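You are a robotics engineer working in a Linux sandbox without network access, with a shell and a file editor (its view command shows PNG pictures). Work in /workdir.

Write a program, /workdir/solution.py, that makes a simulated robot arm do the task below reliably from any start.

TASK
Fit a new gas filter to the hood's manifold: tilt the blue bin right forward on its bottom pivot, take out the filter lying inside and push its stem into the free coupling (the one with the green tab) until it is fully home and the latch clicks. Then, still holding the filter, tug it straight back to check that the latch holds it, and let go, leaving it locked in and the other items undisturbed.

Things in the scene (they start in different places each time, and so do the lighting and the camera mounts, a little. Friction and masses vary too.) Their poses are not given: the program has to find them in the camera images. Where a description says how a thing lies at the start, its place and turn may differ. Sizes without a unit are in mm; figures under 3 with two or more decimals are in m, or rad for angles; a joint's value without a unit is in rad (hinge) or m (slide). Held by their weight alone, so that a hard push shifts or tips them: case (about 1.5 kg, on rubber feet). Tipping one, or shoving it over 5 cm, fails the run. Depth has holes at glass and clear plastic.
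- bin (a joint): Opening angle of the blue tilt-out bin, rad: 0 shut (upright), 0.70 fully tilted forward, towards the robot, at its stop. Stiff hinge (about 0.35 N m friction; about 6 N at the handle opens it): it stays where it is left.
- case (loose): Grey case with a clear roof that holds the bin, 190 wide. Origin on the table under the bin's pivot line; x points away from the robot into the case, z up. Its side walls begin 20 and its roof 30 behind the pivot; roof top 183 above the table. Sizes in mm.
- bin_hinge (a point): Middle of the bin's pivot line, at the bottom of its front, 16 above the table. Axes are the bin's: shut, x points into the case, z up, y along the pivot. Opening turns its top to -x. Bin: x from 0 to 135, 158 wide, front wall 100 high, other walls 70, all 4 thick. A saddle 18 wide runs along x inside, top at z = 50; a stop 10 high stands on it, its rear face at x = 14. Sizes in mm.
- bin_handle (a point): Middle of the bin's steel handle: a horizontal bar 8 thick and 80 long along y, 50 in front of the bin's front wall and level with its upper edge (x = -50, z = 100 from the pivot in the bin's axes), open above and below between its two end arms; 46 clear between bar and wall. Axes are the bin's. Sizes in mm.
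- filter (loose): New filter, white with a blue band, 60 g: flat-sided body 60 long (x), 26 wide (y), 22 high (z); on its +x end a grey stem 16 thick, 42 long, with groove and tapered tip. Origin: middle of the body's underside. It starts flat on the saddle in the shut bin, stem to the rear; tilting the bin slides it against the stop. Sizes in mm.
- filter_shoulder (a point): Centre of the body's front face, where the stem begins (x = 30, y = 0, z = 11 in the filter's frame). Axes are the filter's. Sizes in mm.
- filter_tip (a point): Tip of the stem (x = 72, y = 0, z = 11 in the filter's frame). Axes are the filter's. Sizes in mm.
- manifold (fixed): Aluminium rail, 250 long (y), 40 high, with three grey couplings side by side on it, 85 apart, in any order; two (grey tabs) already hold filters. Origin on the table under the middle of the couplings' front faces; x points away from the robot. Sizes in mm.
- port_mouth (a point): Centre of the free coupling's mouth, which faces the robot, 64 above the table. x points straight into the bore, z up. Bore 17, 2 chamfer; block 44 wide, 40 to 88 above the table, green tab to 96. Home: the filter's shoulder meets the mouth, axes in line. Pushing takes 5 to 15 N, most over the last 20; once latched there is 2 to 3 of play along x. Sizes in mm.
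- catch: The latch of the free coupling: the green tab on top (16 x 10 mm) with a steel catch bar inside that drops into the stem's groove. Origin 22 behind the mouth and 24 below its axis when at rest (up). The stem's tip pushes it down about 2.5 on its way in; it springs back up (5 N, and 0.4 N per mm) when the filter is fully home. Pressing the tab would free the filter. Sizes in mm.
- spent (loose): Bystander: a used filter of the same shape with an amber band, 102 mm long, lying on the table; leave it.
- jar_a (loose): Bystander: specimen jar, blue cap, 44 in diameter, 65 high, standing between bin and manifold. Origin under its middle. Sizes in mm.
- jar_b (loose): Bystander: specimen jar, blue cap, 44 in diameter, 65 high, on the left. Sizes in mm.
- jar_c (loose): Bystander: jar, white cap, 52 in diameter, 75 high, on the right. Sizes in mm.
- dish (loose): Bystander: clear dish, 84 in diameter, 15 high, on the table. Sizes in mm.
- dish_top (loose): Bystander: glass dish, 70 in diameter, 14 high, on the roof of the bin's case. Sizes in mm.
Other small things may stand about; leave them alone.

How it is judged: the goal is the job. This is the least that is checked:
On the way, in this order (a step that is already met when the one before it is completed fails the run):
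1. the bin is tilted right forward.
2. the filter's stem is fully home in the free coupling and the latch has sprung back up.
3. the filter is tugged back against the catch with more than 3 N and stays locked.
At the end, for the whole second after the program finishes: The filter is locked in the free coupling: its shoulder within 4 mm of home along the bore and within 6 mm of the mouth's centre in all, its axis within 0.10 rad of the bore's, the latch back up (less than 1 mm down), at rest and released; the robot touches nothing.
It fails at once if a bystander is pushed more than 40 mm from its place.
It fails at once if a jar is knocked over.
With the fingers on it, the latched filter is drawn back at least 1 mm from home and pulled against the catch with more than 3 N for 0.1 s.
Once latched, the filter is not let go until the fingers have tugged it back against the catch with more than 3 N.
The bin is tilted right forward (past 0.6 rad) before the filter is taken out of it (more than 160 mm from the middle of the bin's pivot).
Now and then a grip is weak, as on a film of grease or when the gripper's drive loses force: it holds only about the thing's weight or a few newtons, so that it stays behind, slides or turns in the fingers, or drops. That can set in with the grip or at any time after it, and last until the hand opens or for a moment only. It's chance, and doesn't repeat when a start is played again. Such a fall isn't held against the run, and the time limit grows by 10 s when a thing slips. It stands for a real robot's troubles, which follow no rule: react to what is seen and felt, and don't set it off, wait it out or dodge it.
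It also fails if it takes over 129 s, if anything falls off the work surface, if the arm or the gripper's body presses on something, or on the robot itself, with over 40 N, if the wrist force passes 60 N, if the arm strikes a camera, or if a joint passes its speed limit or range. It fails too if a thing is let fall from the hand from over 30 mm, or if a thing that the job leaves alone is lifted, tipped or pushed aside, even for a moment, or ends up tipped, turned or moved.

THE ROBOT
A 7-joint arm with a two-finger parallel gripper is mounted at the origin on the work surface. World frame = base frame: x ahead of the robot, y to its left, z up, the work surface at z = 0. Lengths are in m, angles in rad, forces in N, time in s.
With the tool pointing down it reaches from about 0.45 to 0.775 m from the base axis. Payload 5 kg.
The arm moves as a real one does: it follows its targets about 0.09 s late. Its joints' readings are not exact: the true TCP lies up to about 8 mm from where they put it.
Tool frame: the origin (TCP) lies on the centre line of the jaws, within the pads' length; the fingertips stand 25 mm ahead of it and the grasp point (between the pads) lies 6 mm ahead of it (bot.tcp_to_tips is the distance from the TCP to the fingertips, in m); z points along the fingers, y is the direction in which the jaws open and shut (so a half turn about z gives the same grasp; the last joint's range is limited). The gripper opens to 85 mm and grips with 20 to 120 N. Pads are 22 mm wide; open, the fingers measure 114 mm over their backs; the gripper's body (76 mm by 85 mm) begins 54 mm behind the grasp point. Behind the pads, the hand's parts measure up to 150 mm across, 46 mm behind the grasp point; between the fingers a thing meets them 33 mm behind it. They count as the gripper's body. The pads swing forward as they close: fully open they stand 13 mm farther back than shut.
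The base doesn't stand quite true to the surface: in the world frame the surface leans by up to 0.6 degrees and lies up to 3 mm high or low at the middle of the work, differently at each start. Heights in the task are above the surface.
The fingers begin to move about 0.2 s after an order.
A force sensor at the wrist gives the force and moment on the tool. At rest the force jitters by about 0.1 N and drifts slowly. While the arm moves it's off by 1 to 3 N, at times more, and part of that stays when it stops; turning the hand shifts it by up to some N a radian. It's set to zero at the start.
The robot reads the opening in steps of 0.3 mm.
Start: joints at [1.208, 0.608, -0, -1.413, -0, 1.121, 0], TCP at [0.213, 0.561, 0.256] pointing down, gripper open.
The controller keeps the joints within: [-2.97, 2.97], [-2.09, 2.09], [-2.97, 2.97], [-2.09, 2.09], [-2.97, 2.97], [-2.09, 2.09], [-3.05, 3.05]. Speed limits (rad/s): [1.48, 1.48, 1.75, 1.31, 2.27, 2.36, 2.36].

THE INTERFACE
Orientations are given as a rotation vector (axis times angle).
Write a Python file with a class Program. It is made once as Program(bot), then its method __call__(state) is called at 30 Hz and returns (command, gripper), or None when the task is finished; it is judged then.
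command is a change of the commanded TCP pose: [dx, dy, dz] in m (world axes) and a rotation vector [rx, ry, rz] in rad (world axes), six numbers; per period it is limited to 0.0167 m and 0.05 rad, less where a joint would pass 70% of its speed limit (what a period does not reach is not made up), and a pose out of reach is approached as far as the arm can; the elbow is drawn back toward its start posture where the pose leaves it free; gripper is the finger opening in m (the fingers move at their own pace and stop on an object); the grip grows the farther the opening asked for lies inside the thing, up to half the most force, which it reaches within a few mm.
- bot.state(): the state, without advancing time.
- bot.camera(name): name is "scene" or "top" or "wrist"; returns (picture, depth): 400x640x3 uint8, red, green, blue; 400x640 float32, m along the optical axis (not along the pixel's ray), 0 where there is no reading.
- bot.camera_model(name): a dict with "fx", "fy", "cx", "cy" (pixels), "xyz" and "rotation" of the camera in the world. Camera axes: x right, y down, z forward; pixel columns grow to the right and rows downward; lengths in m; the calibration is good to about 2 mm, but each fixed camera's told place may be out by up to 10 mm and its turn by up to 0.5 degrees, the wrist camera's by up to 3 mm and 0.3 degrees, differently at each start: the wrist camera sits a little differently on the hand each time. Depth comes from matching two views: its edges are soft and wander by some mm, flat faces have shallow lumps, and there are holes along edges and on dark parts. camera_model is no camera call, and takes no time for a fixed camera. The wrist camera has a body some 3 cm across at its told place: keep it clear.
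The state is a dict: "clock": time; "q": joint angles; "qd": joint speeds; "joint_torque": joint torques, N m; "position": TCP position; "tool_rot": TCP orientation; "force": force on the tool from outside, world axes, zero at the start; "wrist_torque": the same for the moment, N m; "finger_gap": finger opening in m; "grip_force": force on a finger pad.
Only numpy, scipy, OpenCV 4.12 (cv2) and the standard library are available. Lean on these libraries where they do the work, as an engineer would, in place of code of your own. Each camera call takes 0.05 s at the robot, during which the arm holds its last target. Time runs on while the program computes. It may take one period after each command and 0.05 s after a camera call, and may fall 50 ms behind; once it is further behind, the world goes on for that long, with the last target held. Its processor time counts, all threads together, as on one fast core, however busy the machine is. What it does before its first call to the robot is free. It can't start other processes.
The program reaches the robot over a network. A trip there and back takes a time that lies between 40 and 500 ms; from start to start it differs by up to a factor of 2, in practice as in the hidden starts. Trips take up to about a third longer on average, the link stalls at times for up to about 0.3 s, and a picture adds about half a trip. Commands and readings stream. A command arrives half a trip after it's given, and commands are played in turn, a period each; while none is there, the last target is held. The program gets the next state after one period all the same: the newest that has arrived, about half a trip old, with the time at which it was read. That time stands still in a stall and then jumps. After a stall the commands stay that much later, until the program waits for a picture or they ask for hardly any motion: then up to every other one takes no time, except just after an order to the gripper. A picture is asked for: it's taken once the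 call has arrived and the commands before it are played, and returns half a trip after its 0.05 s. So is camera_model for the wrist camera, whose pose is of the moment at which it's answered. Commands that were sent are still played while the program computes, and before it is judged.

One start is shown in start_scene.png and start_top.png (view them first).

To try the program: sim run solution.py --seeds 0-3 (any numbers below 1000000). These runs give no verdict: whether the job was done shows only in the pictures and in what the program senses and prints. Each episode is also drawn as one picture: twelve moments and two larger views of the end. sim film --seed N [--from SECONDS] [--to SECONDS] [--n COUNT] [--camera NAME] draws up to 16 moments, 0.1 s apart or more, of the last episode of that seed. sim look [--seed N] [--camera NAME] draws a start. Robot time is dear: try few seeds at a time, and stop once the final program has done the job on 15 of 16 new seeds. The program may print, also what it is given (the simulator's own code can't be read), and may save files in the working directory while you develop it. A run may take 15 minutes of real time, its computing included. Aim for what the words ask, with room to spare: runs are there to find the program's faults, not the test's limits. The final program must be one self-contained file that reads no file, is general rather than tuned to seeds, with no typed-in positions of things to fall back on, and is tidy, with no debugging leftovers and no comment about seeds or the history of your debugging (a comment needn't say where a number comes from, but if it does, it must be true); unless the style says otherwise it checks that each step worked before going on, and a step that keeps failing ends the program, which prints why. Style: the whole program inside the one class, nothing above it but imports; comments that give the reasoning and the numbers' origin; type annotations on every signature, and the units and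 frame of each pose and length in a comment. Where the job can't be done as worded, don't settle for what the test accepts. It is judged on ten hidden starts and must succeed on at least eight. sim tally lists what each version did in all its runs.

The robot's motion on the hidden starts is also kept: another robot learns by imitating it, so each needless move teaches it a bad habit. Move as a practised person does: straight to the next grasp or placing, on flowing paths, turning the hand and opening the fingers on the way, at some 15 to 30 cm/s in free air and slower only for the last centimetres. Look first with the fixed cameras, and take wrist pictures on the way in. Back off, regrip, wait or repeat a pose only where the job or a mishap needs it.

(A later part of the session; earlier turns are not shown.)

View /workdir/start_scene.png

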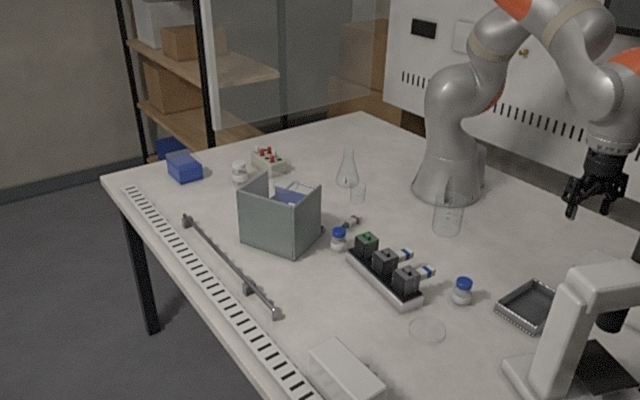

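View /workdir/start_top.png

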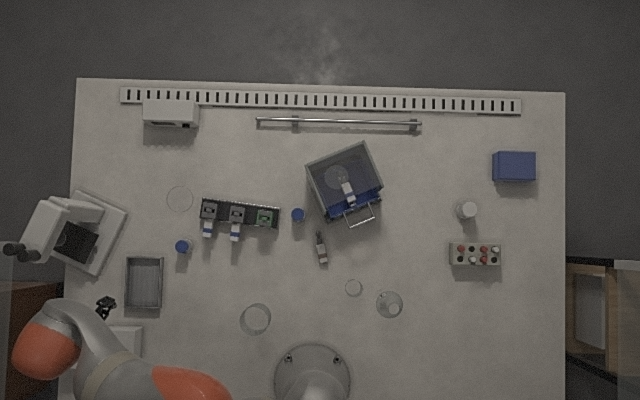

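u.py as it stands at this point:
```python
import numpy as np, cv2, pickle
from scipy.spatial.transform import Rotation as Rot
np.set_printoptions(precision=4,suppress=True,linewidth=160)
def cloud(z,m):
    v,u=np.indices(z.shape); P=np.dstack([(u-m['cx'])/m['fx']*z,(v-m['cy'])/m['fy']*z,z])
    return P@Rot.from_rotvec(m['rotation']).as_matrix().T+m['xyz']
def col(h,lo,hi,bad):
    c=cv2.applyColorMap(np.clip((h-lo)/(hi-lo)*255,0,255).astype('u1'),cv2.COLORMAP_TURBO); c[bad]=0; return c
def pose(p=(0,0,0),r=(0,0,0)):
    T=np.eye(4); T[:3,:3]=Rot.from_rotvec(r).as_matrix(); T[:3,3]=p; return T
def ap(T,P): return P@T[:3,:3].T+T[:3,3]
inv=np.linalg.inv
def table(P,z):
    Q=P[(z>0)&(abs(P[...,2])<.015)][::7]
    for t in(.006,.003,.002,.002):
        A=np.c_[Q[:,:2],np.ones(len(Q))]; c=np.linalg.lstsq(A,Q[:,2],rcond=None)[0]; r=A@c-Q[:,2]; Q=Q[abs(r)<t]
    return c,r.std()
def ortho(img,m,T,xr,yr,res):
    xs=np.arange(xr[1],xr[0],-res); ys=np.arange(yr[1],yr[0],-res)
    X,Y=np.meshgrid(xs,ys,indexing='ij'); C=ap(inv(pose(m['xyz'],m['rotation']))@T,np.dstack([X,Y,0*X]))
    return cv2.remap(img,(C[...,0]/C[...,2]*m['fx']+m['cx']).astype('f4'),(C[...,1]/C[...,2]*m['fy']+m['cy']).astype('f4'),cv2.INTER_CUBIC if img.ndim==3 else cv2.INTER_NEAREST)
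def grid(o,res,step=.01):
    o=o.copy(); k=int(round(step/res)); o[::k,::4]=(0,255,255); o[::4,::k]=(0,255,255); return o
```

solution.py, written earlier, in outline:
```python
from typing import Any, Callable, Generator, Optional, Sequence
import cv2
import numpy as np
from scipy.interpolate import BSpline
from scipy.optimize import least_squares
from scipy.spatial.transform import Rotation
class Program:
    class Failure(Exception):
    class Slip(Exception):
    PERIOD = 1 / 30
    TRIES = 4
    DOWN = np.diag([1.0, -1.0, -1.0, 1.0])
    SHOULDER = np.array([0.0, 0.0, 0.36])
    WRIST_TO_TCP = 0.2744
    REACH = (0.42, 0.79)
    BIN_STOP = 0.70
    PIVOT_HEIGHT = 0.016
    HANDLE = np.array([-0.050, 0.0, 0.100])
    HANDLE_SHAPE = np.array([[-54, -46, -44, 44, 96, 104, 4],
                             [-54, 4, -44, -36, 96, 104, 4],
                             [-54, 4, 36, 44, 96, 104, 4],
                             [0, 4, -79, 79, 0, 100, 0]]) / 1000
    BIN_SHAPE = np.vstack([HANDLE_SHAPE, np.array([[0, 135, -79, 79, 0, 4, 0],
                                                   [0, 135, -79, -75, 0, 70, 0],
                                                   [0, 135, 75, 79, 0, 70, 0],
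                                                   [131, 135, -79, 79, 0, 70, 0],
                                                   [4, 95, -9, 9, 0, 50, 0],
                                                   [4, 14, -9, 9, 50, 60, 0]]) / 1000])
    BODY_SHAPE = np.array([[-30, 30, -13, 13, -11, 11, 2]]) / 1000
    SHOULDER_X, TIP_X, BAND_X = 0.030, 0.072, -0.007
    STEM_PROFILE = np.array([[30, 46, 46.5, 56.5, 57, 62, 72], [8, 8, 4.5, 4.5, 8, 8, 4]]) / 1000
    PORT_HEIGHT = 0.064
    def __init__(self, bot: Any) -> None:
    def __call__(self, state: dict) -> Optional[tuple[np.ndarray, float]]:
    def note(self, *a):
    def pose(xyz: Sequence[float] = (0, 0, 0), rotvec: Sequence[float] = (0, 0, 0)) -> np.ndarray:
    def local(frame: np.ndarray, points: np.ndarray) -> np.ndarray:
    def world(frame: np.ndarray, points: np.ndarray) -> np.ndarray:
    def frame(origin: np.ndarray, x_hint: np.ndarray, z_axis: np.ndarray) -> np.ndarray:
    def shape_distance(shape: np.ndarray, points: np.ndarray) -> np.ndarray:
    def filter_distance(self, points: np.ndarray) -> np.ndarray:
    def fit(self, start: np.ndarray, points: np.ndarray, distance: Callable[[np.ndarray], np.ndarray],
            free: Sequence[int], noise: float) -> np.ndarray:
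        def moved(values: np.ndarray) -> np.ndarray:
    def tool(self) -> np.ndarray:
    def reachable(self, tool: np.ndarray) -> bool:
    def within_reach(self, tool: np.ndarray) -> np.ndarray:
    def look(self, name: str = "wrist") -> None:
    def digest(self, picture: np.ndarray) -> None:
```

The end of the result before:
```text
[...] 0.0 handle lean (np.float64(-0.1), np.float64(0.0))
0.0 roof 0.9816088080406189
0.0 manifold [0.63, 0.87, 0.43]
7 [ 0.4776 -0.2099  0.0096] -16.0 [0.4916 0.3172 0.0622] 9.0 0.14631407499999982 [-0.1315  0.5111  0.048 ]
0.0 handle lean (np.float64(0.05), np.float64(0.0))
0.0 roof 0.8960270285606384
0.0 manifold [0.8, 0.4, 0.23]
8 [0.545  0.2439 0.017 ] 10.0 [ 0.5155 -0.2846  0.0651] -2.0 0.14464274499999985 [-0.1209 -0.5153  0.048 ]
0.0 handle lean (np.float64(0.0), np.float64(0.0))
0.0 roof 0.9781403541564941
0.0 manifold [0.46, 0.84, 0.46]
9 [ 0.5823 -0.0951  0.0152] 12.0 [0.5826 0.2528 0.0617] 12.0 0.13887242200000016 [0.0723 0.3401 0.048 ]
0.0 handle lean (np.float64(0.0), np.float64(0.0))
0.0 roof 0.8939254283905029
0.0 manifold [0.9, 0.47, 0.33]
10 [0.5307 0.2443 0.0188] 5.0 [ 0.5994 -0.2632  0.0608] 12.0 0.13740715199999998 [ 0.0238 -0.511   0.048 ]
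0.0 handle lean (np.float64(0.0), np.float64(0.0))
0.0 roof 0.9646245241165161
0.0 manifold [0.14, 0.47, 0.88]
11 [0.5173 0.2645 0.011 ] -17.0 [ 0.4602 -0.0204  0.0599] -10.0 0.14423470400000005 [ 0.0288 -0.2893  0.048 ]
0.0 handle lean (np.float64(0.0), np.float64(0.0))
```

```bash
cd /workdir; cat > run.sh <<'E'
#!/bin/bash
cat solution.py devtail.py $2 > dev.py; sim run dev.py --seeds $1
E
chmod +x run.sh; ./run.sh 0
```

```text
seed 0: ran (10.87 s, 0.32 s of it while the program computed)
  peaks (forces smoothed over 0.04 s; joint_speed as a share of its limit): {'wrist_N': 10.39, 'joint_speed': 0.56}
  printed:
    0.6 roof 0.9733823537826538
    0.6 manifold [0.24, 0.51, 0.92]
    0.6 handle lean (np.float64(0.0), np.float64(0.0))
    3.4 handle 0.9642857142857143 2324 [-0.0127 -0.0032  0.    ]
    3.4 handle lean (np.float64(0.0), np.float64(0.0))
    6.8 lean 25.0
    9.3 tilt 0.6908779943065039 [0.     0.0006 0.0012]
    Traceback (most recent call last):
      File "/workdir/dev.py", line 504, in __call__
        try: r = super().__call__(st)
                 ~~~~~~~~~~~~~~~~^^^^
      File "/workdir/dev.py", line 53, in __call__
        return next(self.steps)
      File "/workdir/dev.py", line 459, in job
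        self.note("in bin", self.local(self.bin_pose(), pose[:3, 3]), Rotation.from_matrix(self.bin_pose()[:3, :3].T @ pose[:3, :3]).as_rotvec())
                                                        ~~~~^^^^^^^
    TypeError: 'NoneType' object is not subscriptable
    
    saved 0
seed 0 drawn, picture: /workdir/pics/film_14_0.png
1 run
```

```bash
cd /workdir; cat >> u.py <<'E'
def load(k): return pickle.load(open(f'data/r{k}.pkl','rb'))
def prog(pic):
    import solution
    class B:
        tcp_to_tips=.025
        def state(s): return pic['state']
    p=solution.Program(B()); p.note=lambda *a:print(*a)
    for k,v in pic.items():
        if k!='im': setattr(p,k,v.copy() if hasattr(v,'copy') else v)
    p.digest(pic['im']); return p
def show(k,idx=None,f='m.png'):
    L,P=load(k); o=[]
    for i in (idx or range(1,len(P))):
        p=prog(P[i]); o.append(np.hstack([P[i]['im'][...,::-1],col(np.nan_to_num(p.heights),-.01,.17,p.depth==0)]))
    cv2.imwrite(f,np.vstack(o))
def trace(k,t0,t1,fr='port',every=3):
    L,P=load(k)
    for st,T,op,port,tip,hinge in L[::every]:
        if t0<=st['clock']<=t1:
            M=pose(st['position'],st['tool_rot']); F=port if fr=='port' else hinge; tp=tip[:3,3] if fr=='port' else np.zeros(3)
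            print(f"{st['clock']:.2f} cmd",(ap(inv(F)@T,tp)*1e3).round(1),'is',(ap(inv(F)@M,tp)*1e3).round(2),'F',(st['force']@F[:3,:3]).round(1),'M',(st['wrist_torque']@F[:3,:3]).round(2),f"op {op*1e3:.1f} gap {st['finger_gap']*1e3:.1f} g {st['grip_force']:.0f}")
E
python3 -c "
from u import *
show(0); trace(0,3.4,8,'hinge')"
```

View /workdir/m.png

View /workdir/pics/film_14_0.png

```text
3.44 cmd [-39.1   4.  207.1] is [-39.13   4.02 207.1 ] F [-0.8  0.   0.1] M [-0.    0.02  0.01] op 36.0 gap 35.8 g 0
3.54 cmd [-39.5   3.9 205.7] is [-39.14   4.04 207.1 ] F [-0.8  0.   0.1] M [0.   0.03 0.01] op 36.0 gap 35.8 g 0
3.63 cmd [-40.8   3.5 199.6] is [-39.14   4.04 207.1 ] F [-0.9 -0.  -0.1] M [-0.    0.03 -0.01] op 36.0 gap 35.8 g 0
3.74 cmd [-43.1   2.7 188.2] is [-39.17   4.07 207.06] F [-0.9 -0.1  0.2] M [0.   0.03 0.01] op 36.0 gap 35.8 g 0
3.83 cmd [-45.5   1.9 174.2] is [-39.27   4.   206.36] F [-0.3 -0.1  0.8] M [-0.    0.02  0.01] op 36.0 gap 35.8 g 0
3.92 cmd [-47.5   1.1 160. ] is [-39.95   3.77 203.25] F [-0.5  0.4  0.5] M [0.01 0.02 0.  ] op 36.0 gap 35.8 g 0
4.04 cmd [-48.9   0.6 145.7] is [-42.     3.11 192.96] F [-0.7  0.1  1.4] M [ 0.01  0.01 -0.01] op 36.0 gap 35.8 g 0
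4.14 cmd [-49.8   0.2 132. ] is [-44.36   2.29 180.14] F [-0.6 -0.8 -0.1] M [ 0.02  0.02 -0.01] op 36.0 gap 35.8 g 0
4.23 cmd [-50.    0.  121.9] is [-46.29   1.59 168.06] F [-0.7 -1.   0.7] M [-0.02  0.02  0.01] op 36.0 gap 35.8 g 0
4.34 cmd [-50.    0.  117.6] is [-48.12   0.92 153.  ] F [-1.3 -0.5 -0.8] M [-0.01  0.02 -0.  ] op 6.5 gap 35.8 g 0
4.43 cmd [-50.   0. 117.] is [-49.24   0.46 140.06] F [-1.2  0.2 -0.4] M [ 0.    0.01 -0.01] op 6.5 gap 35.8 g 0
4.54 cmd [-50.   0. 117.] is [-49.91   0.14 126.92] F [-0.4  0.9 -1.5] M [0.01 0.02 0.  ] op 6.5 gap 35.8 g 0
4.63 cmd [-50.   0. 117.] is [-50.09   0.   120.15] F [-0.6  0.2 -1.4] M [0.   0.02 0.01] op 6.5 gap 35.8 g 0
4.74 cmd [-50.   0. 117.] is [-50.09  -0.02 117.36] F [-0.7 -0.1 -0.3] M [0.   0.02 0.01] op 6.5 gap 35.8 g 0
4.83 cmd [-50.   0. 117.] is [-50.03   0.01 117.02] F [-0.7  0.  -0.3] M [ 0.    0.01 -0.01] op 6.5 gap 23.8 g 0
4.94 cmd [-50.   0. 117.] is [-50.01   0.03 117.  ] F [-0.7  0.1 -0.2] M [0.01 0.02 0.  ] op 6.5 gap 8.0 g 0
5.04 cmd [-50.3   0.  116.9] is [-50.01   0.03 117.02] F [-1.4 -0.3  1.3] M [-0.03  0.12  0.01] op 6.5 gap 7.0 g 20
5.13 cmd [-52.1   0.  115.9] is [-50.01   0.03 117.02] F [-1.4 -0.2  1.4] M [-0.02  0.13  0.  ] op 6.5 gap 7.0 g 20
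5.24 cmd [-56.3   0.  113.5] is [-50.01   0.03 117.02] F [-1.4 -0.2  1.3] M [-0.03  0.12  0.01] op 6.5 gap 7.0 g 20
5.34 cmd [-61.9   0.  110. ] is [-50.12   0.05 116.95] F [ 0.8 -0.8  4.1] M [-0.18 -0.31  0.  ] op 6.5 gap 7.0 g 20
5.43 cmd [-67.5   0.  106. ] is [-50.84   0.1  116.55] F [ 2.1 -1.4  7.8] M [-0.25 -0.52  0.  ] op 6.5 gap 7.0 g 20
5.54 cmd [-72.9   0.  101.7] is [-54.09   0.08 114.77] F [ 1.3 -1.8 10.2] M [-0.4  -0.43 -0.  ] op 6.5 gap 7.0 g 20
5.61 cmd [-78.   0.  97.] is [-57.12   0.09 113.02] F [ 1.2 -1.5 10.2] M [-0.41 -0.49  0.01] op 6.5 gap 7.0 g 20
5.74 cmd [-82.8   0.   92.1] is [-64.2    0.09 108.29] F [ 4.  -1.9  6.2] M [-0.39 -1.    0.01] op 6.5 gap 7.0 g 20
5.83 cmd [-87.3   0.   86.8] is [-69.17   0.1  104.47] F [ 5.4 -2.   3.4] M [-0.38 -1.29  0.01] op 6.5 gap 7.0 g 20
5.93 cmd [-91.4   0.   81.3] is [-74.45   0.1  100.  ] F [ 2.9 -1.1  6.5] M [-0.3  -0.82  0.01] op 6.5 gap 7.0 g 20
6.04 cmd [-95.2   0.   75.5] is [-79.84   0.12  94.79] F [ 3.9 -1.6  5.1] M [-0.34 -1.03  0.  ] op 6.5 gap 7.0 g 20
6.13 cmd [-98.6   0.   69.6] is [-84.12   0.14  90.11] F [ 3.8 -1.5  3.9] M [-0.28 -1.14  0.02] op 6.5 gap 7.0 g 20
6.24 cmd [-101.1    0.    64.6] is [-88.81   0.14  84.28] F [ 3.5 -1.3  4. ] M [-0.26 -1.11  0.  ] op 6.5 gap 7.0 g 20
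6.33 cmd [-102.4    0.    61.9] is [-92.15   0.14  79.6 ] F [ 2.6 -1.3  5.4] M [-0.25 -0.94  0.01] op 20.0 gap 7.0 g 20
6.44 cmd [-102.7    0.    61.3] is [-96.4    0.14  72.79] F [ 2.6 -0.9  4.2] M [-0.23 -0.92 -0.01] op 20.0 gap 7.0 g 20
6.54 cmd [-102.7    0.    61.3] is [-99.41   0.13  67.25] F [ 2.7 -1.4  3.8] M [-0.17 -0.96  0.01] op 20.0 gap 7.0 g 20
6.62 cmd [-102.7    0.    61.3] is [-100.98    0.13   64.14] F [ 2.9 -0.2  4.3] M [-0.13 -0.88  0.01] op 20.0 gap 7.0 g 20
6.73 cmd [-102.7    0.    61.3] is [-102.05    0.15   61.84] F [ 3.4 -0.3  3.5] M [-0.09 -1.01 -0.  ] op 20.0 gap 7.0 g 20
6.84 cmd [-102.7    0.    61.3] is [-102.55    0.     61.34] F [-1.   0.2 -0.5] M [0.01 0.03 0.  ] op 20.0 gap 15.4 g 0
6.94 cmd [-102.7    0.    62.5] is [-102.66    0.02   61.27] F [-0.9  0.4 -0.3] M [0.03 0.02 0.  ] op 20.0 gap 20.1 g 0
7.04 cmd [-102.8    0.    70.7] is [-102.65    0.01   61.27] F [-0.9  0.4 -0.2] M [ 0.01  0.02 -0.  ] op 20.0 gap 20.1 g 0
7.14 cmd [-103.     0.1   90.1] is [-102.66    0.02   61.27] F [-0.9  0.5 -0.1] M [ 0.02  0.01 -0.  ] op 20.0 gap 20.1 g 0
7.24 cmd [-103.3    0.3  116.5] is [-102.71    0.02   61.72] F [-0.4  0.6 -1.4] M [ 0.02  0.01 -0.  ] op 20.0 gap 20.1 g 0
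7.34 cmd [-103.5    0.4  142.6] is [-102.88    0.     66.21] F [ 0.1 -0.2 -2.3] M [ 0.    0.02 -0.  ] op 20.0 gap 20.1 g 0
7.44 cmd [-98.8   0.8 153.2] is [-103.04    0.02   80.02] F [-1.4  1.1 -2.9] M [-0.    0.01  0.  ] op 20.0 gap 20.1 g 0
7.53 cmd [-92.7   1.2 157.1] is [-103.14    0.2   100.88] F [-0.5  0.9 -1.4] M [ 0.01 -0.    0.01] op 20.0 gap 20.1 g 0
7.64 cmd [-86.6   1.6 159.2] is [-103.24    0.47  129.57] F [-1.4 -0.4  1.8] M [0.01 0.03 0.  ] op 20.0 gap 20.1 g 0
7.73 cmd [-80.4   1.8 160.4] is [-101.33    0.86  146.65] F [-2.1  1.4  2.5] M [0.   0.06 0.01] op 50.0 gap 20.1 g 0
7.84 cmd [-74.2   2.  161. ] is [-95.61   1.18 155.01] F [-0.   0.5  1. ] M [-0.02  0.    0.  ] op 50.0 gap 20.1 g 0
7.91 cmd [-68.    2.1 161.2] is [-91.67   1.38 157.33] F [-0.4  1.5  1.1] M [-0.04 -0.01 -0.01] op 50.0 gap 20.1 g 0
```

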